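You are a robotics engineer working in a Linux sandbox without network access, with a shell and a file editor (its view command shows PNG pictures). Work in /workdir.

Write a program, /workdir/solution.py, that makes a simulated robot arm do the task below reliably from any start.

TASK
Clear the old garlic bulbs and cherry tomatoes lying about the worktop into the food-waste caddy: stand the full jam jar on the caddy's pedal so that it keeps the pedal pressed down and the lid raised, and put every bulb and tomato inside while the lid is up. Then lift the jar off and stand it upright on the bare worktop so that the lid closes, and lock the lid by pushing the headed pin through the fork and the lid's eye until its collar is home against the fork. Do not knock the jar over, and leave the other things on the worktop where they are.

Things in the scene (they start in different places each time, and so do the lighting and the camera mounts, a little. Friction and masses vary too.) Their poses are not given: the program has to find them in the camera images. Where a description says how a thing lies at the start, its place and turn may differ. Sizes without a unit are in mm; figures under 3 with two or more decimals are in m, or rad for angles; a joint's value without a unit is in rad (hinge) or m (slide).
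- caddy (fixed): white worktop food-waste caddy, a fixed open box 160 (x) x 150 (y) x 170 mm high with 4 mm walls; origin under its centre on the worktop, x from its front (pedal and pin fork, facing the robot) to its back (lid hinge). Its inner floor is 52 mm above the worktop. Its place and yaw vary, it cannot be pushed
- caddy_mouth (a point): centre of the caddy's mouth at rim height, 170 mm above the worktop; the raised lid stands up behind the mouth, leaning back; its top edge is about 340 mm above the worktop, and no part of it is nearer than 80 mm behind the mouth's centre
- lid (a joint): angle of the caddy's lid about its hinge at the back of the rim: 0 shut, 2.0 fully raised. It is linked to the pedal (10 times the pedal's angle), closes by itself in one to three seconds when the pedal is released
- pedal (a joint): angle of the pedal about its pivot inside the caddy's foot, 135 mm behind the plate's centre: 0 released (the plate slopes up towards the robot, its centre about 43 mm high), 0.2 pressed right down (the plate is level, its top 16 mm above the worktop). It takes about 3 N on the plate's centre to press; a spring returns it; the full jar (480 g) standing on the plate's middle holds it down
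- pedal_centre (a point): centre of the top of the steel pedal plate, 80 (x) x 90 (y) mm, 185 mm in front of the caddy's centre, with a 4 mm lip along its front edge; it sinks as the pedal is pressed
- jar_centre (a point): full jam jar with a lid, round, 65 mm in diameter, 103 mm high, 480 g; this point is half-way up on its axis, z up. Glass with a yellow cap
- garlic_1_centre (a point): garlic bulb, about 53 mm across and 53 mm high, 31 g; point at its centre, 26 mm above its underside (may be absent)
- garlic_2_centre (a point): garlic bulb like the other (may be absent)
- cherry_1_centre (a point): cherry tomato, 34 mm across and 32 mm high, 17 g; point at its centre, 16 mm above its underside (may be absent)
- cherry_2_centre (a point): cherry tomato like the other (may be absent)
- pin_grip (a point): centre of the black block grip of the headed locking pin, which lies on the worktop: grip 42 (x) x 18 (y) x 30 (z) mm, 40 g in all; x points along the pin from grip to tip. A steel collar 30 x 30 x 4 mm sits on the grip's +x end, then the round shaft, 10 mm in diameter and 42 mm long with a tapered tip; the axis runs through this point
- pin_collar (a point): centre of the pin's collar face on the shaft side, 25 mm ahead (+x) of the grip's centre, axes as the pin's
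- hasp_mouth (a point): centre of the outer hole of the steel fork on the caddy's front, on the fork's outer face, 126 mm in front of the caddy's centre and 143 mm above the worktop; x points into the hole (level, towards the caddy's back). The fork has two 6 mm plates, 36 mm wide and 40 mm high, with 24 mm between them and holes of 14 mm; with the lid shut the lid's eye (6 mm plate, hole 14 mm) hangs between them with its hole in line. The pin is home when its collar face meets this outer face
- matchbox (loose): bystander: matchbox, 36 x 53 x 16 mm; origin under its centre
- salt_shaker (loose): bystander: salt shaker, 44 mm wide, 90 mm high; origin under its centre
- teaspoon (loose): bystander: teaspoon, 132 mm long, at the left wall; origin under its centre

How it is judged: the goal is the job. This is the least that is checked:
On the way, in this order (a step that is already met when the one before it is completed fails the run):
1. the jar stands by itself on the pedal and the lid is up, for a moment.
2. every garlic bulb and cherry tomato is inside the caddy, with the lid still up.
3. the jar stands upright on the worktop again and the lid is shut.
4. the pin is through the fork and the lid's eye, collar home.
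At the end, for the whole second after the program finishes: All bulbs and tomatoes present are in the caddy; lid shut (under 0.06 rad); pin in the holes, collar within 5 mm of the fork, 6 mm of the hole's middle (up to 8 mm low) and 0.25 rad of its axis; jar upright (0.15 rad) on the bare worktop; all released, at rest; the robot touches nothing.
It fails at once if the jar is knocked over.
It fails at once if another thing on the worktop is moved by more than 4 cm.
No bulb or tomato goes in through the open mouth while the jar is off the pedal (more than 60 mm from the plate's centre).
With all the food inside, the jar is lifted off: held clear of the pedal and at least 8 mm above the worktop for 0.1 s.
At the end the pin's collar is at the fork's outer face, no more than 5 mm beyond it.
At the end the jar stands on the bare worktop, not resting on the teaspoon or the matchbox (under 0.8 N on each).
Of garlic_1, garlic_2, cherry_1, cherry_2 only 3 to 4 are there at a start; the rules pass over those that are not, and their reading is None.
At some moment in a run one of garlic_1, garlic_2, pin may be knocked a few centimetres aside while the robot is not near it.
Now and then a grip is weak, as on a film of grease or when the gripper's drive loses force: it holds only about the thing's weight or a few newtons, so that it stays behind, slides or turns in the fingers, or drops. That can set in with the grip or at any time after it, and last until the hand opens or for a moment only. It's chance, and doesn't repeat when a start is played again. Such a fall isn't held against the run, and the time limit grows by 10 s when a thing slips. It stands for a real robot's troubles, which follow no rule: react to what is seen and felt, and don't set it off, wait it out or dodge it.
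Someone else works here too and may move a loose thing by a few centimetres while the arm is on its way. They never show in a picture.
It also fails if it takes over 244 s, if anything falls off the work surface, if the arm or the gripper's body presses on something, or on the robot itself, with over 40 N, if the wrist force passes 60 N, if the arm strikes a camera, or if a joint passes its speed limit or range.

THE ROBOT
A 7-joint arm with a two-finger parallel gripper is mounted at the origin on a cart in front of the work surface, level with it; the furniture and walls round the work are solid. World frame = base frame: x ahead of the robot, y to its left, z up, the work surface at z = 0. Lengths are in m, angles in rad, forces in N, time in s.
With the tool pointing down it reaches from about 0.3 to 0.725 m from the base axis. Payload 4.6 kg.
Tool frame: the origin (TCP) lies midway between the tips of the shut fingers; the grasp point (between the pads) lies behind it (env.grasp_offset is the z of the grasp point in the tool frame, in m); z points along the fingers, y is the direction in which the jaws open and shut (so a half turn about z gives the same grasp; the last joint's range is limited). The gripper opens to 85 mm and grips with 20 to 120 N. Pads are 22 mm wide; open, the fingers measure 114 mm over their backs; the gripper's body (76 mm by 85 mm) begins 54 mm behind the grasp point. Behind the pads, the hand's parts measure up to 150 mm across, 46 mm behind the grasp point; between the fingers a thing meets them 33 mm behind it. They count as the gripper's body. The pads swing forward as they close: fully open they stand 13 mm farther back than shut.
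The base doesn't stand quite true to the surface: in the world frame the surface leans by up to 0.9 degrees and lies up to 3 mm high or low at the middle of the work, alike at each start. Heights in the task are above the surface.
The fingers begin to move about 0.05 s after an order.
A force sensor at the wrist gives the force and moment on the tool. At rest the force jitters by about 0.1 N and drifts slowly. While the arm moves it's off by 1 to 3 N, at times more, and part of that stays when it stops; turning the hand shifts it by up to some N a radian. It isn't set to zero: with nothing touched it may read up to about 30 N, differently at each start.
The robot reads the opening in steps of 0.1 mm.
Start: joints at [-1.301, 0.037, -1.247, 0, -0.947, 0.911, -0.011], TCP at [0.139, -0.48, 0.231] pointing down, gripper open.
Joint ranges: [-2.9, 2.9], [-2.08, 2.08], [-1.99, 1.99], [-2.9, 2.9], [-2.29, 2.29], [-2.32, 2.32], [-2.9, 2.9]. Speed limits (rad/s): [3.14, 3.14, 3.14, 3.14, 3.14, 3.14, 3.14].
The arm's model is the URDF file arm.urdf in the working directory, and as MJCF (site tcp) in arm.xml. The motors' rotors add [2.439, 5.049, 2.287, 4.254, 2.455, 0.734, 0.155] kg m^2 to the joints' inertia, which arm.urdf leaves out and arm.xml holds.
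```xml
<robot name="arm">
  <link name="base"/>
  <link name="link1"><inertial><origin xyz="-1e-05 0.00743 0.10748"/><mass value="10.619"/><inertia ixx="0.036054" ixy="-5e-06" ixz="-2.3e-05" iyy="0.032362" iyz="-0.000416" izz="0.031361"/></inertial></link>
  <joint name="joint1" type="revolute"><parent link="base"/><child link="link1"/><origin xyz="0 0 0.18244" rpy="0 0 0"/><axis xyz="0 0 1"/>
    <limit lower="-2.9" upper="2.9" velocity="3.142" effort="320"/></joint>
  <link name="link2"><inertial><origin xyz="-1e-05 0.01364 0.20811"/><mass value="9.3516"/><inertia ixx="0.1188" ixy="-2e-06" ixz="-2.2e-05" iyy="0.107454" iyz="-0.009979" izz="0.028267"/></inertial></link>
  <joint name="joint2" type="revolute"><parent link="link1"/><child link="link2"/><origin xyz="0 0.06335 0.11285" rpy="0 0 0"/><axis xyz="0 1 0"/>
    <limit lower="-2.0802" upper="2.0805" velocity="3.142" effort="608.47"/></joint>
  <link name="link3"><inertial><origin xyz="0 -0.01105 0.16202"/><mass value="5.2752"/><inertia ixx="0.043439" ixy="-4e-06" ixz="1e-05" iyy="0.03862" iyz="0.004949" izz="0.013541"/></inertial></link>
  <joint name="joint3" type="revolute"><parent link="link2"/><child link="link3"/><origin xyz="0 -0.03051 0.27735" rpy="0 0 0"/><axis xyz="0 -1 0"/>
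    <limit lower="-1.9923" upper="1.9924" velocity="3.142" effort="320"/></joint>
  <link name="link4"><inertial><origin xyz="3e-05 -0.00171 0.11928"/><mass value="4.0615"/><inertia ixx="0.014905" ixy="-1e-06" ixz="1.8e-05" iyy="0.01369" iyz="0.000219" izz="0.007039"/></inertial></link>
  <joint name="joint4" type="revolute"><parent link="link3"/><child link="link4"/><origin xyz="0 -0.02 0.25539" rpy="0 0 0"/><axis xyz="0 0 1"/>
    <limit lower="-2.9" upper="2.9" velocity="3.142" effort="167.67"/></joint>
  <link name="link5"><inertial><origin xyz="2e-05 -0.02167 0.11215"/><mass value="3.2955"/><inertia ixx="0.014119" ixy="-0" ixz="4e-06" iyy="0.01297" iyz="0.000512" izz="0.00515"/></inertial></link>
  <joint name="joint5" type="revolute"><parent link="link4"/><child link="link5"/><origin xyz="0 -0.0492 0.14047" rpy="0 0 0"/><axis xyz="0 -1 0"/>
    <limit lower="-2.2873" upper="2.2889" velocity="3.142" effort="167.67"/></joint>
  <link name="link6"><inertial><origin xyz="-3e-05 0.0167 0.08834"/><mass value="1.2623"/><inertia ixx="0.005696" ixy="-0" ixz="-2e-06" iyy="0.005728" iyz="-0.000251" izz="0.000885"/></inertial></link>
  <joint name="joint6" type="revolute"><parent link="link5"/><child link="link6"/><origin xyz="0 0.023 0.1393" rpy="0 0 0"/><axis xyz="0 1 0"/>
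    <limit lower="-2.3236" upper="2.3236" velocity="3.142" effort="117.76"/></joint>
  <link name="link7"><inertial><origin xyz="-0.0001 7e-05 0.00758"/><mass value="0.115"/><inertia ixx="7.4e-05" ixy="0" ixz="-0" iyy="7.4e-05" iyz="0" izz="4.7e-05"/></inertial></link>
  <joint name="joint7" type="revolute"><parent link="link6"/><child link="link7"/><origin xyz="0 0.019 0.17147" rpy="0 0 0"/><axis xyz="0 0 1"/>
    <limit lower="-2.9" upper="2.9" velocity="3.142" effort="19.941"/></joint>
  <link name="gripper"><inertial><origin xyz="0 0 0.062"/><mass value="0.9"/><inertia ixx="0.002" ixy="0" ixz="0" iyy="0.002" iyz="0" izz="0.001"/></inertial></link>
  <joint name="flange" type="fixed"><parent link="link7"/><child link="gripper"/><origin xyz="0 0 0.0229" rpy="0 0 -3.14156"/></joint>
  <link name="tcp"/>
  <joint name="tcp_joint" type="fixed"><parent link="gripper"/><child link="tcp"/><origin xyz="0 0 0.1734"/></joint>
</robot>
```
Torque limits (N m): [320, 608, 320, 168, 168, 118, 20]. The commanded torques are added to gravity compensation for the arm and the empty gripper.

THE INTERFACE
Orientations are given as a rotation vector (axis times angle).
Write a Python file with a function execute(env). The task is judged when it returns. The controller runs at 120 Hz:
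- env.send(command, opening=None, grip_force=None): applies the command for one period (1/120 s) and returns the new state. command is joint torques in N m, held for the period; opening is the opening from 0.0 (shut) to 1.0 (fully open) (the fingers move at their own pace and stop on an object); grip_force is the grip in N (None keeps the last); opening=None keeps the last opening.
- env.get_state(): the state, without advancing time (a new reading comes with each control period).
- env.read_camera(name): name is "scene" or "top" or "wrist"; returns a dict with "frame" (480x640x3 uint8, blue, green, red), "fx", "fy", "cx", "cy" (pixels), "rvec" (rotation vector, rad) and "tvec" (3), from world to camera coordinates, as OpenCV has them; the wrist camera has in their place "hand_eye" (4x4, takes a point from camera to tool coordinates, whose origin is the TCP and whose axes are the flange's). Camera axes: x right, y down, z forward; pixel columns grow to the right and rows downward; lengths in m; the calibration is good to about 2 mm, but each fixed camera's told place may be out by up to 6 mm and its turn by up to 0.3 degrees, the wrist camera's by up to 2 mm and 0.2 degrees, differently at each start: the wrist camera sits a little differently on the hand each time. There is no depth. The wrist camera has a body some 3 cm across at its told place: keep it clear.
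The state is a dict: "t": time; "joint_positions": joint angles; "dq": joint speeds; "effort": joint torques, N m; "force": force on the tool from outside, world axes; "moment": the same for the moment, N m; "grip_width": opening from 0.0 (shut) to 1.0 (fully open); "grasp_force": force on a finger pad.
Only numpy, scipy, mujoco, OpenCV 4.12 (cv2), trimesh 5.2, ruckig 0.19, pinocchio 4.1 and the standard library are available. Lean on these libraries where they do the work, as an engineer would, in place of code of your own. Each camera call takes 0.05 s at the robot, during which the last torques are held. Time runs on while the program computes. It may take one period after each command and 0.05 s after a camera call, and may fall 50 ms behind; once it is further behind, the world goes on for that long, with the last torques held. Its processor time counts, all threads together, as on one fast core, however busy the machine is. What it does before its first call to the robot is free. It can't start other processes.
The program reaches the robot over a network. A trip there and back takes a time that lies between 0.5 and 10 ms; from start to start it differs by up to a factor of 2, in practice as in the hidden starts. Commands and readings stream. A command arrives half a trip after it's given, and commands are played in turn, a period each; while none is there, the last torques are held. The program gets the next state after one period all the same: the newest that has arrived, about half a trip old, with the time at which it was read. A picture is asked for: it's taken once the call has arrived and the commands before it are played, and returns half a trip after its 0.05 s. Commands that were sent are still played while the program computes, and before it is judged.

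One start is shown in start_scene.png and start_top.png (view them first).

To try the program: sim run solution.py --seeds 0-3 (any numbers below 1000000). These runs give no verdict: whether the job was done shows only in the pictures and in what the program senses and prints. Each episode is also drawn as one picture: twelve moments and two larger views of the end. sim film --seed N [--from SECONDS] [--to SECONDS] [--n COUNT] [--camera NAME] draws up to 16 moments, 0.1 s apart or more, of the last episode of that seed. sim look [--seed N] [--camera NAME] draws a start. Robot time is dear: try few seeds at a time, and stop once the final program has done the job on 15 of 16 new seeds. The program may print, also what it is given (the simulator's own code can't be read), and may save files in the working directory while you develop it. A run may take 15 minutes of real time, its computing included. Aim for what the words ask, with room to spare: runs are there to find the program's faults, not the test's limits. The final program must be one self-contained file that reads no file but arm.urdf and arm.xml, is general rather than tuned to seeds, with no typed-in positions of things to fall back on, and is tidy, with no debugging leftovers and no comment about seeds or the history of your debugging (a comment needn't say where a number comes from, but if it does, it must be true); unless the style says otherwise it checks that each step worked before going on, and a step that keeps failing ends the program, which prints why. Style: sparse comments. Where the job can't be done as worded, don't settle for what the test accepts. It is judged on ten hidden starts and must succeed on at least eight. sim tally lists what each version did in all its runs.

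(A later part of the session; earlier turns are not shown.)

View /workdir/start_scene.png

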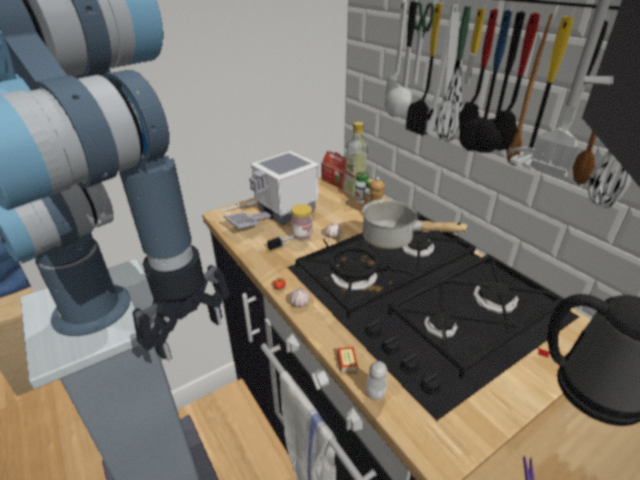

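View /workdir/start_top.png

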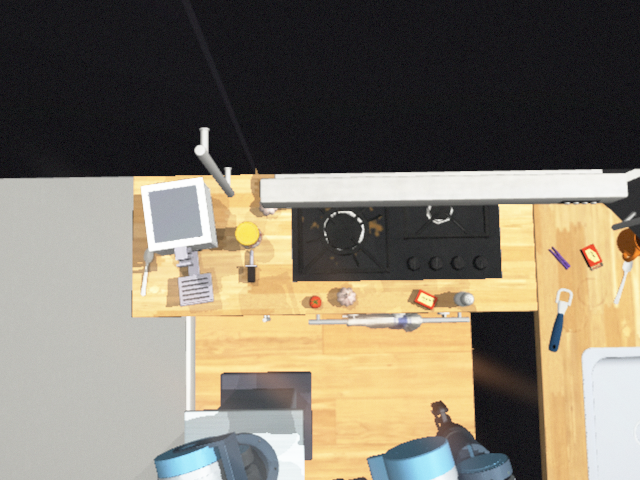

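```bash
cd /workdir; cat > solution.py <<'E'
"""Clear garlic and tomatoes into the pedal caddy, shut its lid and lock it with the pin.

All geometry is in the worktop frame: the base frame levelled to the work surface.
A hand pose is (x, y, z, yaw, lean_x, lean_y); the lean is where the fingers point.
"""
import itertools
from dataclasses import dataclass

import cv2
import mujoco
import numpy as np
import ruckig
from scipy.ndimage import map_coordinates
from scipy.optimize import least_squares
from scipy.spatial.transform import Rotation

DT = 1 / 120
COULOMB = np.array([3.1, 4.7, 4.2, 1.9, 1.9, 1.44, 0.22])
VISCOUS = np.array([3.0, 3.4, 2.0, 1.2, 1.1, 0.78, 0.10])
STROKE = 0.085
TRAVEL_Z = 0.22

# The work surface in the base frame, measured by touch.
SURFACE_TURN = (-0.00284, -0.01056, 0.0)
SURFACE_ORIGIN = (0.0, 0.0, -0.00545)

# Fixed furniture. Prisms are (x, y, yaw, half x, half y, corner radius, top).
FRONT_X, BACK_X, WALL_Y, RIGHT_Y = 0.402, 0.84, 0.303, -0.72
HOB_X, HOB_Y = 0.491, -0.131
FURNITURE = [
    (0.5, WALL_Y + 0.1, 0, 1.0, 0.1, 0, 2.0),                  # left wall
    (BACK_X + 0.11, 0, 0, 0.1, 1.0, 0, 0.3),                   # bottles at the back
    (HOB_X + 0.25, HOB_Y - 0.29, 0, 0.25, 0.29, 0, 0.008),     # hob
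    (HOB_X + 0.25, HOB_Y - 0.29, 0, 0.238, 0.283, 0, 0.042),   # its grates
    (0.80, -0.25, 0, 0.09, 0.09, 0.09, 0.14),                  # saucepan
]
SWEEP = [(0.40, -0.34, TRAVEL_Z, -0.15, 0.22, -0.15),
         (0.41, -0.07, TRAVEL_Z, 0, 0.28, -0.04),
         (0.55, -0.08, TRAVEL_Z, 0, 0.3, -0.04)]
WIDE_SWEEP = [(0.43, 0.17, TRAVEL_Z, 0.1, 0.25, 0.08),
              (0.52, -0.33, TRAVEL_Z, -0.5, 0.33, -0.2)]
CADDY_VIEW = (0.55, 0.13, 0.26, 0, 0.52, 0.1)

# Caddy, in its own frame.
PANEL_HALF, PANEL_X, PANEL_Z = (0.0655, 0.0605), 0.002, 0.179
LID_HALF = (0.082, 0.077)
HASP = np.array([-0.126, 0, 0.143])
JAR_SEAT = np.array([-0.180, 0, 0.016])
CADDY_BODY = (0, 0, 0, 0.083, 0.078, 0, 0.18)
CADDY_FORK = (-0.103, 0, 0, 0.023, 0.018, 0, 0.178)
CADDY_PEDAL = [(-0.185, 0, 0, 0.04, 0.045, 0, 0.055), (-0.11, 0, 0, 0.04, 0.015, 0, 0.035)]
LID_RAISED = [(0.13, 0, 0, 0.05, 0.078, 0, 0.38)]
LID_SWING = [(0.05, 0, 0, 0.135, 0.078, 0, 0.35), (-0.02, 0, 0, 0.1, 0.018, 0, 0.38)]

JAR_RADIUS, JAR_HEIGHT, CAP_RADIUS = 0.0325, 0.103, 0.0307
JAR_GRIP_Z, JAR_CARRY_Z = 0.057, 0.066
FOOD_SIZE = {"garlic": (0.026, 0.026), "tomato": (0.017, 0.016)}   # radius, height of centre
PIN_AXIS_Z, PIN_COLLAR_X, PIN_TIP_X, PIN_END_X = 0.015, 0.025, 0.067, -0.021
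PIN_BITE = 0.008

UP = np.array([0, 0, 1.0, 0, 0, 0])


class Setback(Exception):
    """A step went wrong and may be tried again."""


class GiveUp(Exception):
    """The job cannot go on."""


def turn(vector):
    return cv2.Rodrigues(np.array(vector, float))[0]


def heading(yaw):
    return np.array([np.cos(yaw), np.sin(yaw)])


def hand_rotation(pose):
    c, s = heading(pose[3])
    return turn([pose[5], -pose[4], 0]) @ np.array([[c, s, 0], [s, -c, 0], [0, 0, -1]])


def hand_pose(point, yaw, pitch=0.0):
    return np.r_[point, yaw, pitch * heading(yaw)]


def backed_off(pose, distance):
    return pose - np.r_[hand_rotation(pose)[:, 2] * distance, 0, 0, 0]


def at_height(pose, z):
    return np.r_[pose[:2], z, pose[3:]]


def placed(frame, points):
    """Points of a thing standing at frame = (x, y, yaw), in the worktop frame."""
    return np.asarray(points) @ turn([0, 0, frame[2]]).T + [frame[0], frame[1], 0]


def box(xs, ys, zs):
    return np.array(list(itertools.product(xs, ys, zs)), float)


def rings(*levels):
    around = heading(np.linspace(0, 2 * np.pi, 32, endpoint=False)).T
    return np.vstack([np.c_[around * radius, np.full(32, z)] for radius, z in levels])


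def yaw_range(point):
    bearing = np.arctan2(point[1], point[0])
    return bearing - 2.7, bearing + 2.7


def shoulder_to_wrist(pose):
    return np.linalg.norm(backed_off(pose, 0.368)[:3] - [0, 0, 0.295])


def reachable(pose):
    low, high = yaw_range(pose)
    return 0.345 < shoulder_to_wrist(pose) < 0.79 and low <= pose[3] <= high


def overhead(pose):
    """The pose raised to travelling height, drawn in if that would overstretch the arm."""
    pose = at_height(pose, max(pose[2], TRAVEL_Z))
    while shoulder_to_wrist(pose) > 0.785:
        pose[:2] *= 0.99
    return pose


class Arm:
    """Computed-torque control along straight, force-guarded hand moves."""

    def __init__(self, env):
        self.model = mujoco.MjModel.from_xml_path("arm.xml")
        self.model.opt.gravity[:] = 0
        level = Rotation.from_rotvec(SURFACE_TURN).inv()
        self.model.body_pos[1] = level.apply(self.model.body_pos[1] - SURFACE_ORIGIN)
        self.model.body_quat[1] = np.roll(level.as_quat(), 1)
        self.model.body_sameframe[1] = 0
        self.data = mujoco.MjData(self.model)
        self.env = env
        self.state = env.get_state()
        self.q = np.array(self.state["joint_positions"])
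        self.dq = np.zeros(7)
        self.integral = np.zeros(7)
        self.posture = np.array([0, 0, 0.76, 0, -1, 0, 0])
        self.posture_value = self.posture @ self.q
        point, rotation = self.hand()
        self.pose = np.r_[point, np.arctan2(rotation[1, 0], rotation[0, 0]), rotation[:2, 2]]
        self.force = np.array(self.state["force"])
        self.opening, self.grip_force = 1.0, 40.0

    @property
    def width(self):
        return self.state["grip_width"] * STROKE

    def forward(self, q):
        self.data.qpos[:] = q
        mujoco.mj_kinematics(self.model, self.data)
        return self.data.site_xpos[0].copy(), self.data.site_xmat[0].reshape(3, 3).copy()

    def hand(self):
        return self.forward(self.state["joint_positions"])

    def inverse(self, pose, q):
        wanted = hand_rotation(pose)
        jacobian = np.vstack([np.zeros((6, 7)), self.posture])
        for _ in range(3):
            point, rotation = self.forward(q)
            mujoco.mj_comPos(self.model, self.data)
            mujoco.mj_jacSite(self.model, self.data, jacobian[:3], jacobian[3:6], 0)
            twist = wanted @ rotation.T
            error = np.r_[pose[:3] - point, 0.5 * (twist - twist.T)[[2, 0, 1], [1, 2, 0]],
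                          self.posture_value - self.posture @ q]
            q = q + np.linalg.solve(jacobian.T @ jacobian + 1e-6 * np.eye(7), jacobian.T @ error)
        return q

    def tick(self, pose):
        pose = np.array(pose)
        dq = (self.inverse(pose, self.q) - self.q) / DT
        dq /= max(1.0, np.abs(dq).max() / 2.4)
        ddq = np.clip((dq - self.dq) / DT, -10, 10)
        self.pose, self.q, self.dq = pose, self.q + dq * DT, dq
        lag = 1.5 * DT
        error = self.q - dq * lag - self.state["joint_positions"]
        self.integral = np.clip(self.integral + 1200 * error * DT, -8, 8)
        wanted = ddq + 300 * error + 28 * (dq - ddq * lag - self.state["dq"]) + self.integral
        self.data.qpos[:], self.data.qvel[:] = self.q, dq
        mujoco.mj_forward(self.model, self.data)
        torque = np.zeros(7)
        mujoco.mj_mulM(self.model, self.data, torque, wanted)
        torque += self.data.qfrc_bias + VISCOUS * dq + 0.9 * COULOMB * np.tanh((dq + 3 * error) / 0.003)
        self.state = self.env.send(torque, opening=self.opening, grip_force=self.grip_force)
        self.force += 0.3 * (self.state["force"] - self.force)

    def hold(self, seconds):
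        for _ in range(round(seconds / DT)):
            self.tick(self.pose)

    def rest(self):
        """Settle, then leave the joints to their friction so that the program may compute."""
        self.hold(0.25)
        self.state = self.env.send(np.zeros(7))

    def steady_force(self):
        self.hold(0.15)
        readings = []
        for _ in range(18):
            self.tick(self.pose)
            readings.append(self.state["force"])
        return np.mean(readings, axis=0)

    def move(self, goal, speed=0.35, force=18.0, stop=None):
        """Go straight to goal. False if the force changed by `force`, or stop() held, on the way."""
        scale = np.array([1, 1, 1, 4.5, 2.5, 2.5])
        plan, path = ruckig.InputParameter(6), ruckig.Trajectory(6)
        plan.current_position, plan.target_position = self.pose, goal
        plan.max_velocity, plan.max_acceleration, plan.max_jerk = speed * scale, 0.8 * scale, 5 * scale
        plan.synchronization = ruckig.Synchronization.Phase
        ruckig.Ruckig(6).calculate(plan, path)
        start_force = self.force.copy()
        for t in np.arange(DT, path.duration + DT, DT):
            pose, velocity, _ = path.at_time(t)
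            self.tick(pose)
            if np.linalg.norm(self.force - start_force) > force or (stop and stop()):
                self.brake(np.array(velocity))
                return False
        return True

    def brake(self, velocity):
        steps = int(np.abs(velocity / [1, 1, 1, 4.5, 2.5, 2.5]).max() / (3.0 * DT))
        for left in range(steps, 0, -1):
            self.tick(self.pose + velocity * DT * left / (steps + 1))

    def unload(self, start_force):
        """Yield to a contact until it hardly pushes."""
        for _ in range(30):
            push = self.force - start_force
            size = np.linalg.norm(push)
            give = push / size * min(size - 2, 12) * 0.001 if size > 2 else np.zeros(3)
            self.tick(self.pose + np.r_[give * DT, 0, 0, 0])

    def push(self, direction, distance, force=10.0, speed=0.018):
        """Advance until resisted by `force`, yielding sideways. True on resistance."""
        start_force, start = self.steady_force(), self.pose[:3].copy()
        resisted = 0
        for _ in range(round((distance / speed + 3) / DT)):
            felt = self.force - start_force
            against = -felt @ direction
            side = felt + against * direction
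            side *= max(0.0, 1 - 1.0 / max(np.linalg.norm(side), 1e-6))
            velocity = direction * speed * np.clip(1.2 - against / force, -1, 1) + np.clip(side * 0.0012, -0.012, 0.012)
            self.tick(self.pose + np.r_[velocity * DT, 0, 0, 0])
            resisted += against > 0.9 * force
            if resisted > 30 or (self.pose[:3] - start) @ direction > distance:
                break
        self.unload(start_force)
        return resisted > 30

    def fingers(self, width, force=40.0):
        """Drive the fingers to a width and wait until they stand still."""
        self.opening, self.grip_force = min(width / STROKE, 1.0), force
        self.hold(0.1)
        for _ in range(15):
            before = self.width
            self.hold(0.1)
            if abs(self.width - before) < 0.0003:
                break


class View:
    """A wrist picture with the hand pose it was taken from."""

    HAND_OUTLINE = np.array([(0, 345), (95, 345), (135, 303), (180, 303), (182, 365), (140, 425), (345, 425),
                             (385, 385), (380, 303), (430, 303), (470, 378), (640, 378), (640, 480), (0, 480)])

    def __init__(self, picture, hand, correction):
        self.frame, self.hand = picture["frame"], hand
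        self.hand_eye = np.array(picture["hand_eye"])
        self.focal = np.array([picture["fx"], picture["fy"]])
        self.centre = np.array([picture["cx"], picture["cy"]])
        self.correct(correction)
        smooth = cv2.GaussianBlur(self.frame, (3, 3), 0)
        blue, green, red = cv2.split(cv2.log(smooth.astype(np.float32) + 4))
        self.redness, self.yellowness = red - green, green - blue
        self.light = np.maximum(smooth[..., 1], smooth[..., 2]).astype(np.float32)
        self.grey = self.yellowness < np.clip(0.38 - 0.001 * self.light, 0.13, 0.29)
        self.open = np.zeros(self.frame.shape[:2], np.uint8)
        self.open[2:-2, 2:-2] = 1
        cv2.fillPoly(self.open, [self.HAND_OUTLINE], 0)

    def correct(self, correction):
        point, rotation = self.hand
        self.origin = point + rotation @ (self.hand_eye[:3, 3] + correction[:3])
        self.rotation = rotation @ self.hand_eye[:3, :3] @ turn(correction[3:])

    def project(self, points):
        local = (points - self.origin) @ self.rotation
        return local[..., :2] / np.maximum(local[..., 2:], 0.01) * self.focal + self.centre

    def on_plane(self, pixel, z):
        ray = self.rotation @ np.r_[(pixel - self.centre) / self.focal, 1]
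        return self.origin + ray * (z - self.origin[2]) / ray[2]

    def plan(self, image, frame, cell, shape, z):
        """The image as seen from straight above at height z; rows run along the frame's x."""
        corner = placed(frame, [0, 0, z]) - self.origin
        axes = turn([0, 0, frame[2]]) * cell
        camera = np.vstack([np.c_[np.diag(self.focal), self.centre], [0, 0, 1]])
        homography = camera @ self.rotation.T @ np.c_[axes[:, 1], axes[:, 0], corner]
        return cv2.warpPerspective(image.astype(np.float32), homography, shape[::-1],
                                   flags=cv2.INTER_LINEAR | cv2.WARP_INVERSE_MAP)

    def covered(self, solids, margin=3):
        """Mask of the pixels within the outline of any of these convex point sets."""
        mask = np.zeros_like(self.open)
        for points in solids:
            cv2.fillConvexPoly(mask, cv2.convexHull(self.project(points).clip(-9000, 9000).astype(np.int32)), 1)
        return cv2.dilate(mask, np.ones((2 * margin + 1,) * 2, np.uint8)) > 0

    def shows(self, points, mask):
        u, v = self.project(points).T
        return map_coordinates(mask.astype(np.uint8), [v, u], order=0).mean()


def blobs(mask, least_area):
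    contours, _ = cv2.findContours(mask.astype(np.uint8), cv2.RETR_EXTERNAL, cv2.CHAIN_APPROX_NONE)
    return [c[:, 0] for c in contours if cv2.contourArea(c) > least_area]


def fit_outline(view, contour, visible, shape, guess):
    """Fit the convex outline of shape(parameters) to a contour. Returns them and the misfit in m."""
    directions = heading(np.linspace(0, 2 * np.pi, 36, endpoint=False))
    extremes = contour[(contour @ directions).argmax(axis=0)]
    inside = cv2.erode(visible.astype(np.uint8), np.ones((5, 5), np.uint8))
    usable = inside[extremes[:, 1], extremes[:, 0]] > 0
    if usable.sum() < 20:
        return np.array(guess), np.inf
    directions = directions[:, usable]
    extent = (contour @ directions).max(axis=0) + 0.4
    fit = least_squares(lambda p: (view.project(shape(p)) @ directions).max(axis=0) - extent,
                        guess, loss="soft_l1", x_scale="jac", max_nfev=15)
    depth = (shape(fit.x).mean(axis=0) - view.origin) @ view.rotation[:, 2]
    return fit.x, np.abs(fit.fun).mean() * depth / view.focal[0]


def spot_caddy(view):
    """Rough (x, y, yaw) of the caddy, from the outlines of its lid and the lid's panel."""
    cell, size = 0.002, 220
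    template = np.zeros((2, 91, 91), np.float32)
    for half, weight in ((PANEL_HALF, 1.0), (LID_HALF, 0.5)):
        x, y = np.round(np.array(half) / cell).astype(int)
        template[0, [45 - x, 45 + x], 45 - y:46 + y] = weight
        template[1, 45 - x:46 + x, [45 - y, 45 + y]] = weight
    shade = np.log(view.frame.astype(np.float32) + 8)
    middle = view.on_plane(np.array([320, 170]), PANEL_Z)
    best = (-np.inf, None)
    for yaw in np.arange(-0.5, 0.51, 0.04):
        frame = (*placed((*middle[:2], yaw), [-size * cell / 2, -size * cell / 2, 0])[:2], yaw)
        plan = cv2.GaussianBlur(view.plan(shade, frame, cell, (size, size), PANEL_Z), (0, 0), 1.0)
        seen = cv2.erode(view.plan(view.open, frame, cell, (size, size), PANEL_Z), np.ones((7, 7)))
        along, across = (np.minimum(cv2.transform(np.abs(cv2.Sobel(plan, -1, dx, 1 - dx)), np.ones((1, 3))), 2.0)
                         for dx in (0, 1))
        edges = (along - across) * seen
        score = cv2.filter2D(edges, -1, template[0] - template[1], borderType=cv2.BORDER_CONSTANT)
        row, column = np.unravel_index(score.argmax(), score.shape)
        if score[row, column] > best[0]:
            best = score[row, column], np.r_[placed(frame, [row * cell - PANEL_X, column * cell, 0])[:2], yaw]
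    return best[1]


def panel_outline():
    """Points on the lid panel's front, back and side edges, and their outward normals."""
    (x, y), along, same = PANEL_HALF, np.linspace(-0.9, 0.9, 24), np.ones(24)
    points = np.vstack([np.c_[-x * same, y * along], np.c_[x * same, y * along],
                        np.c_[x * along, -y * same], np.c_[x * along, y * same]])
    normals = np.repeat([[-1, 0, 0], [1, 0, 0], [0, -1, 0], [0, 1, 0]], 24, axis=0)
    return np.c_[points + [PANEL_X, 0], np.full(len(points), PANEL_Z)], normals


def panel_edges(view, caddy, reach):
    """Strongest edge near each panel outline point: pixel, normal, offset, visible, found."""
    points, normals = panel_outline()
    pixels = view.project(placed(caddy, points))
    tangent = view.project(placed(caddy, points + np.cross(normals, [0, 0, 1e-3]))) - pixels
    normal = tangent[:, ::-1] * [1, -1] / np.linalg.norm(tangent, axis=1)[:, None]
    steps = np.arange(-reach - 0.75, reach + 0.76, 0.25)
    samples = (pixels[:, None] + normal[:, None] * steps[:, None]).astype(np.float32)
    profile = cv2.remap(cv2.GaussianBlur(view.frame.astype(np.float32), (0, 0), 0.8), samples, None, cv2.INTER_LINEAR)
    contrast = np.abs(profile[:, 6:] - profile[:, :-6]).mean(axis=2)
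    offset = steps[3:-3][contrast.argmax(axis=1)]
    visible = cv2.remap(view.open, samples, None, cv2.INTER_NEAREST).all(axis=1)
    return pixels + normal * offset[:, None], normal, offset, visible, visible & (contrast.max(axis=1) > 3)


def panel_match(view, caddy, tolerance):
    """Share of the panel's visible outline that lies where a shut lid has it."""
    _, _, offset, visible, found = panel_edges(view, caddy, tolerance + 3)
    return (found & (np.abs(offset) <= tolerance)).sum() / max(visible.sum(), 24)


def fit_caddy(views, caddy):
    """Refine the caddy's pose together with the wrist camera's mounting error."""
    points, _ = panel_outline()
    prior = np.repeat([0.002, 0.003], 3)
    estimate = np.r_[caddy, np.zeros(6)]
    for reach in (10, 5, 3):
        edges = [panel_edges(view, estimate[:3], reach) for view in views]

        def misfit(p):
            residuals = [0.5 * p[3:] / prior]
            for view, (pixels, normal, _, _, found) in zip(views, edges):
                view.correct(p[3:])
                residuals.append(((view.project(placed(p[:3], points)) - pixels) * normal).sum(axis=1)[found])
            return np.concatenate(residuals)

        estimate = least_squares(misfit, estimate, loss="soft_l1", f_scale=0.5, x_scale=1e-3, max_nfev=12).x
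        misfit(estimate)
    return estimate[:3], estimate[3:]


def find_jar(view):
    """Centre of the standing jar's underside, from the outline of its yellow cap."""
    cap = rings((CAP_RADIUS, JAR_HEIGHT - 0.001), (CAP_RADIUS, JAR_HEIGHT - 0.012))
    yellow = (view.yellowness > 0.72) & (view.redness < 0.45) & (view.light > 40) & (view.open > 0)
    yellow = cv2.morphologyEx(yellow.astype(np.uint8), cv2.MORPH_CLOSE, np.ones((5, 5), np.uint8))
    yellow = cv2.morphologyEx(yellow, cv2.MORPH_OPEN, np.ones((5, 5), np.uint8))
    for contour in sorted(blobs(yellow, 1500), key=len, reverse=True):
        guess = view.on_plane(contour.mean(axis=0), JAR_HEIGHT) - [0, 0, JAR_HEIGHT]
        base, misfit = fit_outline(view, contour, view.open, lambda p: cap + p, guess)
        if misfit < 0.001 and -0.02 < base[2] < 0.09:
            return base
    return None


@dataclass(eq=False)
class Food:
    kind: str
    centre: np.ndarray

    @property
    def radius(self):
        return FOOD_SIZE[self.kind][0]

    def solid(self):
        return self.centre + rings(*(self.radius * heading(a) for a in np.linspace(-1.2, 1.2, 7)))

    def prism(self):
        return (*self.centre[:2], 0, self.radius, self.radius, self.radius, self.centre[2] + self.radius)


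def find_food(view, visible):
    """Round patches of garlic or tomato colour and size."""
    pink = ((view.redness > 0.05) & (view.redness - 0.5 * view.yellowness > 0.03)
            & (view.yellowness > -0.02) & (view.yellowness < 0.24) & (view.redness < 0.4) & (view.light > 55))
    colours = {"garlic": pink, "tomato": (view.redness > 0.55) & (view.light > 35)}
    cell, corner = 0.002, (FRONT_X - 0.04, RIGHT_Y, 0)
    shape = (round((BACK_X - corner[0]) / cell), round((WALL_Y - RIGHT_Y) / cell))
    found = []
    for kind, (radius, height) in FOOD_SIZE.items():
        patch = cv2.morphologyEx((colours[kind] & visible).astype(np.uint8), cv2.MORPH_CLOSE, np.ones((5, 5), np.uint8))
        plan = view.plan(patch, corner, cell, shape, height)
        distance = np.hypot(*np.mgrid[-22:23, -22:23]) * cell / radius
        disc, ring = distance < 0.95, (distance > 1.25) & (distance < 1.65)
        score = cv2.filter2D(plan, -1, disc / disc.sum() - ring / ring.sum())
        for _ in range(4):
            row, column = np.unravel_index(score.argmax(), shape)
            if score[row, column] < 0.55:
                break
            cv2.circle(score, (int(column), int(row)), round(1.5 * radius / cell), 0, -1)
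            near = cv2.circle(np.zeros(shape, np.float32), (int(column), int(row)), round(1.25 * radius / cell), 1, -1)
            moments = cv2.moments(cv2.convexHull(np.argwhere(near * plan > 0.5).astype(np.int32)))
            centre = np.array([moments["m10"], moments["m01"]]) / moments["m00"] * cell + corner[:2]
            food = Food(kind, np.r_[centre, height])
            if view.shows(food.solid(), visible) > 0.9:
                found.append(food)
    return found


@dataclass(eq=False)
class Pin:
    frame: np.ndarray
    on_side: bool

    @property
    def pitch(self):
        return 0.136 if self.on_side else 0.0

    @property
    def centre(self):
        return np.r_[self.frame[:2], PIN_AXIS_Z - 0.023 * self.pitch]

    def solid(self):
        y, z = (0.015, 0.009) if self.on_side else (0.009, 0.015)
        points = np.vstack([box((PIN_END_X, 0.021), (-y, y), (-z, z)),
                            box((0.021, PIN_COLLAR_X), (-0.015, 0.015), (-0.015, 0.015)),
                            box((PIN_TIP_X - 0.007,), (-0.005, 0.005), (0,)),
                            box((PIN_TIP_X,), (-0.002, 0.002), (0,))])
        return placed(self.frame, points @ turn([0, -self.pitch, 0]).T + [0, 0, self.centre[2]])

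    def prism(self):
        return (*placed(self.frame, [0.023, 0, 0])[:2], self.frame[2], 0.044, 0.015, 0.005, 0.03)


def find_pin(view, visible):
    """The pin, fitted to the outline of a colourless patch that is dark at one end."""
    grey = cv2.morphologyEx((view.grey & visible).astype(np.uint8), cv2.MORPH_OPEN, np.ones((3, 3), np.uint8))
    best = (0.0015, None)
    for contour in blobs(cv2.morphologyEx(grey, cv2.MORPH_CLOSE, np.ones((3, 3), np.uint8)), 500):
        outline = np.array([view.on_plane(pixel, PIN_AXIS_Z)[:2] for pixel in cv2.convexHull(contour)[:, 0]])
        spans = np.linalg.norm(outline[:, None] - outline, axis=2)
        if not 0.07 < spans.max() < 0.11:
            continue
        ends = outline[list(np.unravel_index(spans.argmax(), spans.shape))]
        for (back, tip), on_side in itertools.product((ends, ends[::-1]), (False, True)):
            guess = np.r_[0.76 * back + 0.24 * tip, np.arctan2(*(tip - back)[::-1])]
            frame, misfit = fit_outline(view, contour, visible, lambda p: Pin(p, on_side).solid(), guess)
            dark = view.shows(placed(frame, box((-0.01, 0, 0.01), (-0.004, 0.004), (0.025,))), view.light < 110)
            if misfit * (1.5 if on_side else 1) < best[0] and dark > 0.6:
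                best = misfit * (1.5 if on_side else 1), Pin(frame, on_side)
    return best[1]


def collar_row(view):
    """Picture row of the edge between the held pin's bright collar and its black grip."""
    point, rotation = view.hand
    corners = point + box((0.021,), (-0.006, 0.006), (-PIN_BITE - 0.015,)) @ rotation.T
    (left, row), (right, _) = np.sort(view.project(corners), axis=0).round().astype(int)
    profile = np.log(view.light[row - 25:row + 26, left:right].mean(axis=1) + 4)
    return row - 24 + np.argmax(profile[:-2] - profile[2:])


def hand_spheres(width):
    """Spheres (x, y, z, radius) in the tool frame that cover the hand at an opening."""
    half = width / 2
    finger = [(x, half + 0.007, z, 0.008) for x in (-0.004, 0.004) for z in (-0.012, -0.025, -0.038)]
    finger += [(0, half + 0.01, -0.052, 0.014)]
    finger += [(x, 0.047 + 0.3 * half, z, 0.015) for x in (-0.006, 0.006) for z in (-0.072, -0.095)]
    spheres = finger + [(x, -y, z, r) for x, y, z, r in finger]
    spheres += [(x, y, -0.085, 0.014) for x, y, _ in rings((0.03, 0))[::4]]
    spheres += [(0, 0, z, 0.044 if z > -0.2 else 0.05) for z in np.arange(-0.115, -0.38, -0.04)]
    return np.array(spheres + [(0.08, 0.016, -0.144, 0.025)])


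HELD_JAR = np.array([(x, y, z, 0.006) for x, y, z in
                     rings(*((0.027, JAR_GRIP_Z - h) for h in (0.006, 0.05, 0.097)))[::2]] + [(0, 0, 0.045, 0.012)])
HELD_FOOD = np.array([(0, 0, -0.018, 0.028)])
HELD_PIN = np.array([(x, 0, -PIN_BITE, r) for x, r in ((-0.012, 0.016), (0.02, 0.018), (0.045, 0.006), (0.062, 0.006))])


class Scene:
    """What has been seen on the worktop, and the room left round it."""

    CELL = 0.004

    def __init__(self, caddy):
        self.caddy = caddy
        self.jar, self.pin, self.food = None, None, []
        self.lid = []
        x, y = np.mgrid[FRONT_X:BACK_X:self.CELL, RIGHT_Y:WALL_Y:self.CELL]
        self.wood = ((x < HOB_X - 0.005) | (y > HOB_Y + 0.006)) & (x > FRONT_X + 0.003) & (y < WALL_Y - 0.005)
        self.clutter = self.wood.copy()
        self.clutter_distance = np.zeros(x.shape, np.float32)

    def at_caddy(self, point):
        return placed(self.caddy, point)

    def jar_on_pedal(self, tolerance):
        return self.jar is not None and np.linalg.norm((self.jar - self.at_caddy(JAR_SEAT))[:2]) < tolerance

    def caddy_prisms(self, parts):
        return [(*self.at_caddy([x, y, 0])[:2], self.caddy[2], *size) for x, y, _, *size in parts]

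    def update(self, view):
        """Take in a picture; returns the jar, the pin and the food that it shows."""
        jar = find_jar(view)
        if jar is not None:
            self.jar = jar
        solids = [self.at_caddy(box((x - hx, x + hx), (y - hy, y + hy), (0.12 * (part == CADDY_FORK), top)))
                  for part in [CADDY_BODY, CADDY_FORK] + CADDY_PEDAL for x, y, _, hx, hy, _, top in [part]]
        if self.lid:
            solids.append(self.at_caddy(box((0.08, 0.16), (-0.078, 0.078), (0.17, 0.34))))
        jars = [] if self.jar is None else [self.jar + rings((JAR_RADIUS, 0), (JAR_RADIUS, JAR_HEIGHT))]
        visible = (view.open > 0) & ~view.covered(solids + jars)

        food = find_food(view, visible)
        self.food = food + [old for old in self.food if view.shows(old.solid(), visible) < 0.98 and not any(
            new.kind == old.kind and np.linalg.norm(new.centre - old.centre) < 0.05 for new in food)]
        eaten = view.covered([item.solid() for item in food], 5)

        bare = view.covered([box((FRONT_X + 0.004, BACK_X), (HOB_Y + 0.007, WALL_Y - 0.005), (0,)),
                             box((FRONT_X + 0.004, HOB_X - 0.006), (RIGHT_Y, 0), (0,))], 0)
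        pin = find_pin(view, visible & bare & ~eaten)
        self.pin = pin or self.pin

        known = eaten | view.covered([pin.solid()] if pin else [], 5)
        grid = ((FRONT_X, RIGHT_Y, 0), self.CELL, self.wood.shape, 0)
        stuff = view.plan((view.grey | (view.redness > 0.55)) & ~known, *grid) > 0.5
        stuff = cv2.morphologyEx(stuff.astype(np.uint8), cv2.MORPH_OPEN, np.ones((2, 2), np.uint8)) > 0
        seen = (view.plan(visible, *grid) > 0.99) & self.wood
        self.clutter[seen] = stuff[seen]
        self.clutter_distance = cv2.distanceTransform((~self.clutter).astype(np.uint8), cv2.DIST_L2, 5) * self.CELL
        return jar, pin, food

    def prisms(self, without=()):
        things = [thing.prism() for thing in self.food + [self.pin] if thing and thing not in without]
        if self.jar is not None and "jar" not in without:
            things.append((*self.jar[:2], 0, JAR_RADIUS, JAR_RADIUS, JAR_RADIUS, self.jar[2] + JAR_HEIGHT))
        parts = [CADDY_BODY, CADDY_FORK] + self.lid + ([] if "pedal" in without else CADDY_PEDAL)
        return np.array(FURNITURE + self.caddy_prisms(parts) + things)

    def clearance(self, poses, spheres, without=()):
        """Least gap between the spheres, carried through the poses, and everything known."""
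        centres = np.vstack([pose[:3] + spheres[:, :3] @ hand_rotation(pose).T for pose in poses])
        radii = np.tile(spheres[:, 3], len(poses))
        x, y, yaw, half_x, half_y, corner, top = self.prisms(without).T
        dx, dy = centres[:, :1] - x, centres[:, 1:2] - y
        a = np.abs(dx * np.cos(yaw) + dy * np.sin(yaw)) - half_x + corner
        b = np.abs(dy * np.cos(yaw) - dx * np.sin(yaw)) - half_y + corner
        beside = np.hypot(np.maximum(a, 0), np.maximum(b, 0)) + np.minimum(np.maximum(a, b), 0) - corner
        cells = (centres[:, :2] - [FRONT_X, RIGHT_Y]) / self.CELL
        beside = np.c_[beside, map_coordinates(self.clutter_distance, cells.T, order=1, cval=1.0)]
        above = centres[:, 2:] - np.r_[top, 0.035]
        gaps = np.hypot(np.maximum(beside, 0), np.maximum(above, 0)) + np.minimum(np.maximum(beside, above), 0)
        return (gaps.min(axis=1) - radii).min()


def along_path(waypoints):
    poses = []
    for a, b in itertools.pairwise(waypoints):
        steps = int(max(np.linalg.norm((b - a)[:3]) / 0.015, np.abs(b - a)[3:].max() / 0.15))
        poses.extend(np.linspace(a, b, steps + 2))
    return poses


class Job:
    def __init__(self, env):
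        self.env, self.arm = env, Arm(env)
        self.correction = np.zeros(6)
        self.scene = None
        self.load = None          # spheres of the thing in the hand
        self.held_width = 0.0
        self.picked_at = None
        self.food_total = self.food_inside = 0
        self.blocked_grasps = []

    def run(self):
        self.persist("finding the caddy", self.survey)
        self.persist("standing the jar on the pedal", self.open_lid)
        while self.persist("clearing the food", self.clear_next_food, tries=6):
            pass
        self.persist("taking the jar off the pedal", self.shut_lid)
        self.persist("locking the lid", self.lock, tries=5)
        self.arm.hold(0.5)

    def persist(self, name, step, tries=4):
        for _ in range(tries):
            try:
                return step()
            except Setback as setback:
                reason = f"{name}: {setback}"
                print(f"{self.arm.state['t']:.1f} s, {reason}")
                self.recover()
        raise GiveUp(f"{reason} ({tries} tries)")

    def recover(self):
        """Put back whatever is still in the hand, and get clear."""
        arm = self.arm
        if self.load is not None and not self.lost_grip():
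            try:
                if self.load is HELD_JAR:
                    self.carry_jar(self.picked_at)
                else:
                    self.travel(self.picked_at + 0.04 * UP)
                self.set_down(self.picked_at, careful_from=0.04)
            except Setback as setback:
                print(f"could not put it back: {setback}")
        self.load = None
        arm.fingers(STROKE if arm.pose[2] > 0.05 else min(arm.width + 0.02, STROKE))
        arm.move(overhead(arm.pose), 0.15, force=35)
        arm.fingers(STROKE)

    # Looking

    def picture(self):
        self.arm.rest()
        picture = self.env.read_camera("wrist")
        self.arm.state = self.env.get_state()
        return View(picture, self.arm.hand(), self.correction)

    def look(self):
        return self.scene.update(self.picture())

    def look_from(self, pose):
        self.travel(np.array(pose, float))
        return self.look()

    def search(self, found, poses):
        for pose in poses:
            if found(*self.look_from(pose)):
                return True
        return False

    def caddy_view(self):
        self.travel(np.r_[self.scene.at_caddy([-0.14, -0.015, 0.26]), self.scene.caddy[2], 0.45, 0.1])
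        return self.picture()

    def survey(self):
        views = []
        for pose in SWEEP + [CADDY_VIEW]:
            self.go(np.array(pose))
            views.append(self.picture())
        caddy, _ = fit_caddy(views[-1:], spot_caddy(views[-1]))
        # Views with the hand turned both ways reveal how the camera sits on it.
        for yaw in (-1.3, 1.5):
            point = caddy[:2] - 0.03 * heading(yaw) - [0.03, 0]
            self.go(np.array([point[0], min(point[1], WALL_Y - 0.14), 0.245, yaw, 0.15, 0.03]))
            views.append(self.picture())
        for view in views:
            view.correct(np.zeros(6))
        caddy, self.correction = fit_caddy(views[-3:], caddy)
        if min(panel_match(view, caddy, 1.5) for view in views[-3:]) < 0.6:
            raise Setback("the lid's outline does not fit the pictures")
        self.scene = Scene(caddy)
        for view in views[-3:] + views[:-3]:
            view.correct(self.correction)
            self.scene.update(view)
        kinds = [food.kind for food in self.scene.food]
        self.food_total = max(3, sum(min(kinds.count(kind), 2) for kind in FOOD_SIZE))

    # Moving

    def lost_grip(self):
        return self.load is not None and self.arm.width < self.held_width - 0.008

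    def go(self, pose, speed=0.35, force=18.0):
        start_force = self.arm.force.copy()
        if not self.arm.move(pose, speed, force, self.lost_grip):
            if self.lost_grip():
                raise Setback("it slipped out of the fingers")
            self.arm.unload(start_force)
            raise Setback("the hand bumped into something")

    def spheres(self):
        hand = hand_spheres(self.arm.width)
        return hand if self.load is None else np.vstack([hand, self.load])

    def follow_best(self, paths, speed, without=()):
        """Take the first of the paths that has room, or else the roomiest."""
        self.arm.rest()
        spheres, start = self.spheres(), self.arm.pose
        enough = min(0.02, self.scene.clearance([start, paths[0][-1]], spheres, without) - 0.003)
        best = (-np.inf, None)
        for path in paths:
            gap = self.scene.clearance(along_path([start] + path), spheres, without)
            if gap > best[0]:
                best = gap, path
            if gap >= enough:
                break
        for pose in best[1]:
            self.go(pose, speed)

    def travel(self, goal):
        start = self.arm.pose
        rise, fall = overhead(start), overhead(goal)
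        paths = [[rise, fall, goal]]
        if np.linalg.norm((goal - start)[:2]) < 0.05 and abs(goal[3] - start[3]) < 0.6:
            paths.insert(0, [goal])
        for x, y in ((0.56, -0.05), (0.5, 0.0), (0.45, -0.05)):
            via = np.r_[x, y, TRAVEL_Z + 0.01, (rise + fall)[3:] / 2]
            paths.append([rise, via, fall, goal])
            paths.append([rise, np.r_[via[:3], rise[3:]], np.r_[via[:3], fall[3:]], fall, goal])
        self.follow_best(paths, 0.35)

    def best_pose(self, candidates, gap, roomy=0.02):
        """The reachable candidate with room to spare and the least leaning and turning."""
        def effort(pose):
            again = sum(np.linalg.norm((pose - old)[:2]) < 0.02 and abs(np.sin(pose[3] - old[3])) < 0.35
                        for old in self.blocked_grasps)
            return 0.015 * np.linalg.norm(pose[4:]) + 0.0015 * abs(pose[3] - self.arm.pose[3]) + 0.03 * again

        best = (-np.inf, None)
        for pose in sorted(filter(reachable, candidates), key=effort):
            if roomy - effort(pose) <= best[0]:
                break
            score = min(gap(pose), roomy) - effort(pose)
            if score > best[0]:
                best = score, pose
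        if best[1] is None:
            raise Setback("it is out of reach")
        return best[1]

    def yaws(self, point):
        low, high = yaw_range(point)
        return np.r_[np.linspace(low + 0.03, high - 0.03, 28), self.arm.pose[3]]

    def grasp_gap(self, pose, hover, width, without):
        start = backed_off(pose, hover)
        return min(self.scene.clearance(np.linspace(pose, start, 4), hand_spheres(width), without),
                   self.scene.clearance(np.linspace(start, overhead(start), 4), hand_spheres(STROKE), without))

    def home_in(self, plan, refind, hover):
        """Hover over the planned grasp and look again, until the thing stays where it was seen."""
        grasp = plan()
        for _ in range(4):
            self.travel(backed_off(grasp, hover))
            if not refind(*self.look()):
                return None
            previous, grasp = grasp, plan()
            if np.linalg.norm((grasp - previous)[:3]) < 0.008 and np.abs(grasp - previous)[3:].max() < 0.15:
                self.go(backed_off(grasp, hover))
                return grasp
        return grasp if self.travel(backed_off(grasp, hover)) is None else None

    def grip(self, grasp, opening, force, widths, load):
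        arm = self.arm
        arm.fingers(opening)
        start_force = arm.force.copy()
        if not arm.move(grasp, 0.05, force=6.0):
            arm.unload(start_force)
            self.blocked_grasps.append(grasp)
            raise Setback("a finger landed on something")
        arm.fingers(0, force)
        if not widths[0] < arm.width < widths[1]:
            self.blocked_grasps.append(grasp)
            raise Setback(f"the fingers closed to {arm.width * 1000:.0f} mm")
        self.load, self.held_width, self.picked_at = load, arm.width, grasp

    def set_down(self, pose, careful_from=0.012):
        """Lower the load until it is carried, and let go."""
        arm = self.arm
        self.go(at_height(pose, min(pose[2] + careful_from, arm.pose[2])), 0.05, force=12)
        start_force = arm.steady_force()
        landed = not arm.move(pose - 0.004 * UP, 0.012, force=8.0)
        arm.unload(start_force)
        if not landed and not self.lost_grip():
            raise Setback("nothing carries it")
        self.load = None
        arm.fingers(min(arm.width + 0.025, STROKE))

    # The jar

    def locate_jar(self):
        if not self.search(lambda jar, pin, food: jar is not None, SWEEP[1:] + WIDE_SWEEP):
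            raise Setback("the jar is not seen standing anywhere")

    def pick_jar(self):
        scene, arm = self.scene, self.arm

        def plan():
            z = JAR_SEAT[2] if scene.jar_on_pedal(0.04) else 0.0
            point = np.r_[scene.jar[:2], z + JAR_GRIP_Z]
            return self.best_pose([hand_pose(point, yaw) for yaw in self.yaws(point)],
                                  lambda pose: self.grasp_gap(pose, 0.07, STROKE, ("jar", "pedal")))

        if scene.jar is None:
            self.locate_jar()
        grasp = self.home_in(plan, lambda jar, pin, food: jar is not None, 0.07)
        if grasp is None:
            scene.jar = None
            raise Setback("the jar is not where it was")
        self.grip(grasp, STROKE, 80, (0.055, 0.072), HELD_JAR)

    def carry_jar(self, goal):
        arm, scene = self.arm, self.scene
        height = JAR_GRIP_Z + JAR_CARRY_Z
        self.go(at_height(arm.pose, height), 0.12)
        start, goal = arm.pose, at_height(goal, height)
        paths = [[goal]]
        for x, y in ((-0.15, -0.09), (-0.15, -0.14), (-0.18, -0.1), (-0.18, -0.17)):
            for yaw in ((start[3] + goal[3]) / 2, start[3], goal[3]):
                paths.append([hand_pose(scene.at_caddy([x, y, height]), yaw), goal])
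        self.follow_best(paths, 0.25, ("jar", "pedal"))

    def lid_is_up(self):
        view = self.caddy_view()
        self.scene.update(view)
        return panel_match(view, self.scene.caddy, 4) < 0.4

    def open_lid(self):
        scene, arm = self.scene, self.arm
        self.pick_jar()
        scene.lid = LID_SWING
        point = scene.at_caddy(JAR_SEAT) + [0, 0, JAR_GRIP_Z]
        seat = self.best_pose([hand_pose(point, yaw) for yaw in self.yaws(point)],
                              lambda pose: self.grasp_gap(pose, 0.07, STROKE, ("jar", "pedal")))
        self.carry_jar(seat)
        self.set_down(seat)
        scene.jar = scene.at_caddy(JAR_SEAT)
        self.go(backed_off(seat, 0.07), 0.15)
        jar, _, _ = self.look()
        if jar is None or not scene.jar_on_pedal(0.015) or abs(jar[2] - JAR_SEAT[2]) > 0.008:
            raise Setback("the jar does not stand on the pressed pedal")
        self.go(overhead(arm.pose))
        scene.lid = LID_RAISED
        if not self.lid_is_up():
            raise Setback("the lid has not risen")

    def jar_spot(self):
        """A bare place near the pedal that leaves the hand room at the jar and at the pin."""
        scene = self.scene
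        best = (-np.inf, None)
        for x, y in itertools.product(np.arange(FRONT_X + 0.06, 0.7, 0.015), np.arange(HOB_Y + 0.04, 0.12, 0.015)):
            pose = hand_pose([x, y, JAR_GRIP_Z], 0)
            from_caddy = -(turn([0, 0, -scene.caddy[2]]) @ (pose[:3] - scene.at_caddy([0, 0, 0])))[1] - 0.078
            from_pin = np.linalg.norm(pose[:2] - scene.pin.centre[:2]) if scene.pin else 1.0
            score = (min(scene.clearance([pose], HELD_JAR, ("jar",)), 0.025) * 3 + min(from_caddy, 0.08) / 2
                     + min(from_pin, 0.14) / 2 - np.linalg.norm(pose[:3] - scene.at_caddy(JAR_SEAT)) / 20)
            if score > best[0]:
                best = score, pose[:3]
        if scene.clearance([hand_pose(best[1], 0)], HELD_JAR, ("jar",)) < 0.003:
            raise Setback("there is no bare place for the jar")
        return best[1]

    def shut_lid(self):
        scene, arm = self.scene, self.arm
        if scene.jar is None:
            self.locate_jar()
        if scene.jar_on_pedal(0.085) or abs(scene.jar[2]) > 0.008:
            point = self.jar_spot()
            self.travel(overhead(np.r_[scene.jar, 0, 0, 0]))
            scene.lid = LID_SWING
            self.pick_jar()
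            spot = self.best_pose([hand_pose(point, yaw) for yaw in self.yaws(point)],
                                  lambda pose: self.grasp_gap(pose, 0.07, STROKE, ("jar",)))
            self.carry_jar(spot)
            self.set_down(spot)
            scene.jar = np.r_[point[:2], 0]
            self.go(backed_off(spot, 0.07), 0.15)
            jar, _, _ = self.look()
            if jar is None or abs(jar[2]) > 0.006:
                scene.jar = jar
                raise Setback("the jar does not stand on the worktop")
        for _ in range(8):
            if panel_match(self.caddy_view(), scene.caddy, 2) > 0.6:
                scene.lid = []
                return
        raise Setback("the lid has not shut")

    # The food

    def clear_next_food(self):
        """Put one piece into the caddy. False once the worktop is seen to be clear."""
        scene = self.scene
        if not scene.food:
            missing = self.food_inside < self.food_total
            if not self.search(lambda *_: scene.food, SWEEP[::-1] + (WIDE_SWEEP if missing else [])):
                if missing:
                    raise Setback(f"only {self.food_inside} of {self.food_total} pieces are accounted for")
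                return False
        if self.pick_food():
            self.drop_food()
        return True

    def pick_food(self):
        scene = self.scene
        target = min(scene.food, key=lambda food: np.linalg.norm(food.centre[:2] - scene.caddy[:2]))
        opening = min(2 * target.radius + 0.028, STROKE)

        def plan():
            candidates = []
            for yaw, pitch in itertools.product(self.yaws(target.centre), (0, 0.2, -0.2, 0.4, -0.4)):
                depth = min(0.018, (target.centre[2] - 0.004 - 0.011 * abs(pitch)) / np.cos(pitch))
                candidates.append(backed_off(hand_pose(target.centre, yaw, pitch), -depth))
            return self.best_pose(candidates, lambda pose: self.grasp_gap(pose, 0.07, opening, (target,)), 0.015)

        def refind(jar, pin, food):
            nonlocal target
            alike = [item for item in food if item.kind == target.kind]
            if alike:
                target = min(alike, key=lambda item: np.linalg.norm(item.centre - target.centre))
            return bool(alike)

        grasp = self.home_in(plan, refind, 0.07)
        scene.food = [food for food in scene.food if food is not target]
        if grasp is None:
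            raise Setback(f"the {target.kind} is not where it was")
        try:
            self.grip(grasp, opening, 40, (1.3 * target.radius, 2.5 * target.radius), HELD_FOOD)
            self.go(backed_off(grasp, 0.05), 0.15)
        except Setback:
            scene.food.append(target)
            raise
        return True

    def drop_food(self):
        scene, arm = self.scene, self.arm
        point = scene.at_caddy([-0.015, 0, TRAVEL_Z])
        outward = point[:2] / np.linalg.norm(point[:2])
        spheres = self.spheres()
        arm.rest()
        above = self.best_pose([np.r_[point, yaw, 0.25 * outward] for yaw in self.yaws(point)],
                               lambda pose: scene.clearance([pose], spheres))
        self.travel(above)
        if panel_match(self.picture(), scene.caddy, 4) > 0.5:
            raise Setback("the lid is down")
        self.go(above - 0.05 * UP, 0.15, force=10)
        self.load = None
        arm.fingers(arm.width + 0.02)
        self.food_inside += 1
        self.go(above)
        arm.fingers(STROKE)
        self.picture()

    # The pin

    def pick_pin(self):
        scene = self.scene

        def plan():
            low, high = yaw_range(scene.pin.centre)
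            yaw = np.clip((scene.pin.frame[2] + np.pi) % (2 * np.pi) - np.pi, low, high)
            return backed_off(hand_pose(scene.pin.centre, yaw, scene.pin.pitch), -PIN_BITE)

        if scene.pin is None and not self.search(lambda jar, pin, food: pin, SWEEP[1:] + SWEEP[:1] + WIDE_SWEEP):
            raise Setback("the pin is not seen anywhere")
        grasp = self.home_in(plan, lambda jar, pin, food: pin, 0.06)
        pin, scene.pin = scene.pin, None
        if grasp is None:
            raise Setback("the pin is not where it was")
        width = 0.030 if pin.on_side else 0.018
        self.grip(grasp, width + 0.03, 80, (width - 0.003, width + 0.003), HELD_PIN)

    def lock(self):
        scene, arm = self.scene, self.arm
        self.pick_pin()
        gripped_row = collar_row(self.picture())
        inward = np.r_[heading(scene.caddy[2]), 0]
        hasp = scene.at_caddy(HASP)

        def before_hasp(distance, below):
            return hand_pose(hasp - distance * inward - [0, 0, below], scene.caddy[2])

        ready = before_hasp(PIN_TIP_X + 0.008, PIN_BITE)
        lifted = at_height(arm.pose, ready[2])
        self.follow_best([[lifted, before_hasp(PIN_TIP_X + 0.03, PIN_BITE), ready],
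                          [overhead(lifted), overhead(ready), ready]], 0.25)
        if abs(collar_row(self.picture()) - gripped_row) > 3:
            raise Setback("the pin has shifted in the fingers")
        arm.push(inward, PIN_TIP_X - PIN_COLLAR_X + 0.014)
        short = (hasp - arm.hand()[0]) @ inward - PIN_COLLAR_X
        if short > 0.004:
            self.go(ready, 0.03, force=30)
            raise Setback(f"the pin stopped {short * 1000:.0f} mm short")
        self.load = None
        arm.fingers(0.06)
        self.picture()

        # Shut fingertips against the pin's end seat it and measure where it is.
        seated = PIN_COLLAR_X - PIN_END_X + 0.011
        self.go(before_hasp(seated + 0.015, 0.008), 0.1)
        arm.fingers(0, 20)
        touched = arm.push(inward, 0.022, force=8.0)
        short = (hasp - arm.hand()[0]) @ inward - seated
        self.go(before_hasp(seated + 0.015, 0.008), 0.05)
        self.go(overhead(arm.pose))
        if not touched or abs(short) > 0.004:
            raise Setback("the pin is not home")


def execute(env):
    job = Job(env)
    try:
        job.run()
        print("Done: the food is in the caddy and the lid is locked.")
    except GiveUp as reason:
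        print(f"Stopped at {reason}")
E
cat > off.py <<'E'
import pickle,time,sys
from solution import *
np.set_printoptions(precision=4,suppress=True,linewidth=170)
RW=turn(SURFACE_TURN)
def views(t):
    L,S=pickle.load(open(f'd/s{t}.pkl','rb'))
    return [View(c,(RW.T@(c['tcp'][0]-SURFACE_ORIGIN),RW.T@c['tcp'][1]),np.zeros(6)) for c in S[2:8]]
if __name__=='__main__':
  ims=[]
  for t in (1607,1723,1708,2036):
    V=views(t); t0=time.process_time(); c=spot_caddy(V[2]); t1=time.process_time(); c1,_=fit_caddy(V[2:3],c); V[2].correct(np.zeros(6)); c2,h=fit_caddy(V[2:5],c1); t2=time.process_time();c3,h3=fit_caddy(V[2:6],c1)
    print(t,c,c1,c2,c3,h*1e3,h3*1e3,[round(panel_match(v,c2,1.5),2) for v in V[2:]],t1-t0,t2-t1)
    sc=Scene(c2)
    for v in V[::-1]:
        v.correct(h); t0=time.process_time(); j,p,f=sc.update(v); print('  ',j,p,[(i.kind,i.centre[:2]) for i in f],round(time.process_time()-t0,3))
    ims.append(cv2.resize((sc.clutter[::-1,::-1]*128+sc.wood[::-1,::-1]*100).astype(np.uint8),None,fx=3,fy=3,interpolation=0))
  cv2.imwrite('a.png',np.vstack([np.hstack(ims[:2]),np.hstack(ims[2:])]))
E
python off.py
```

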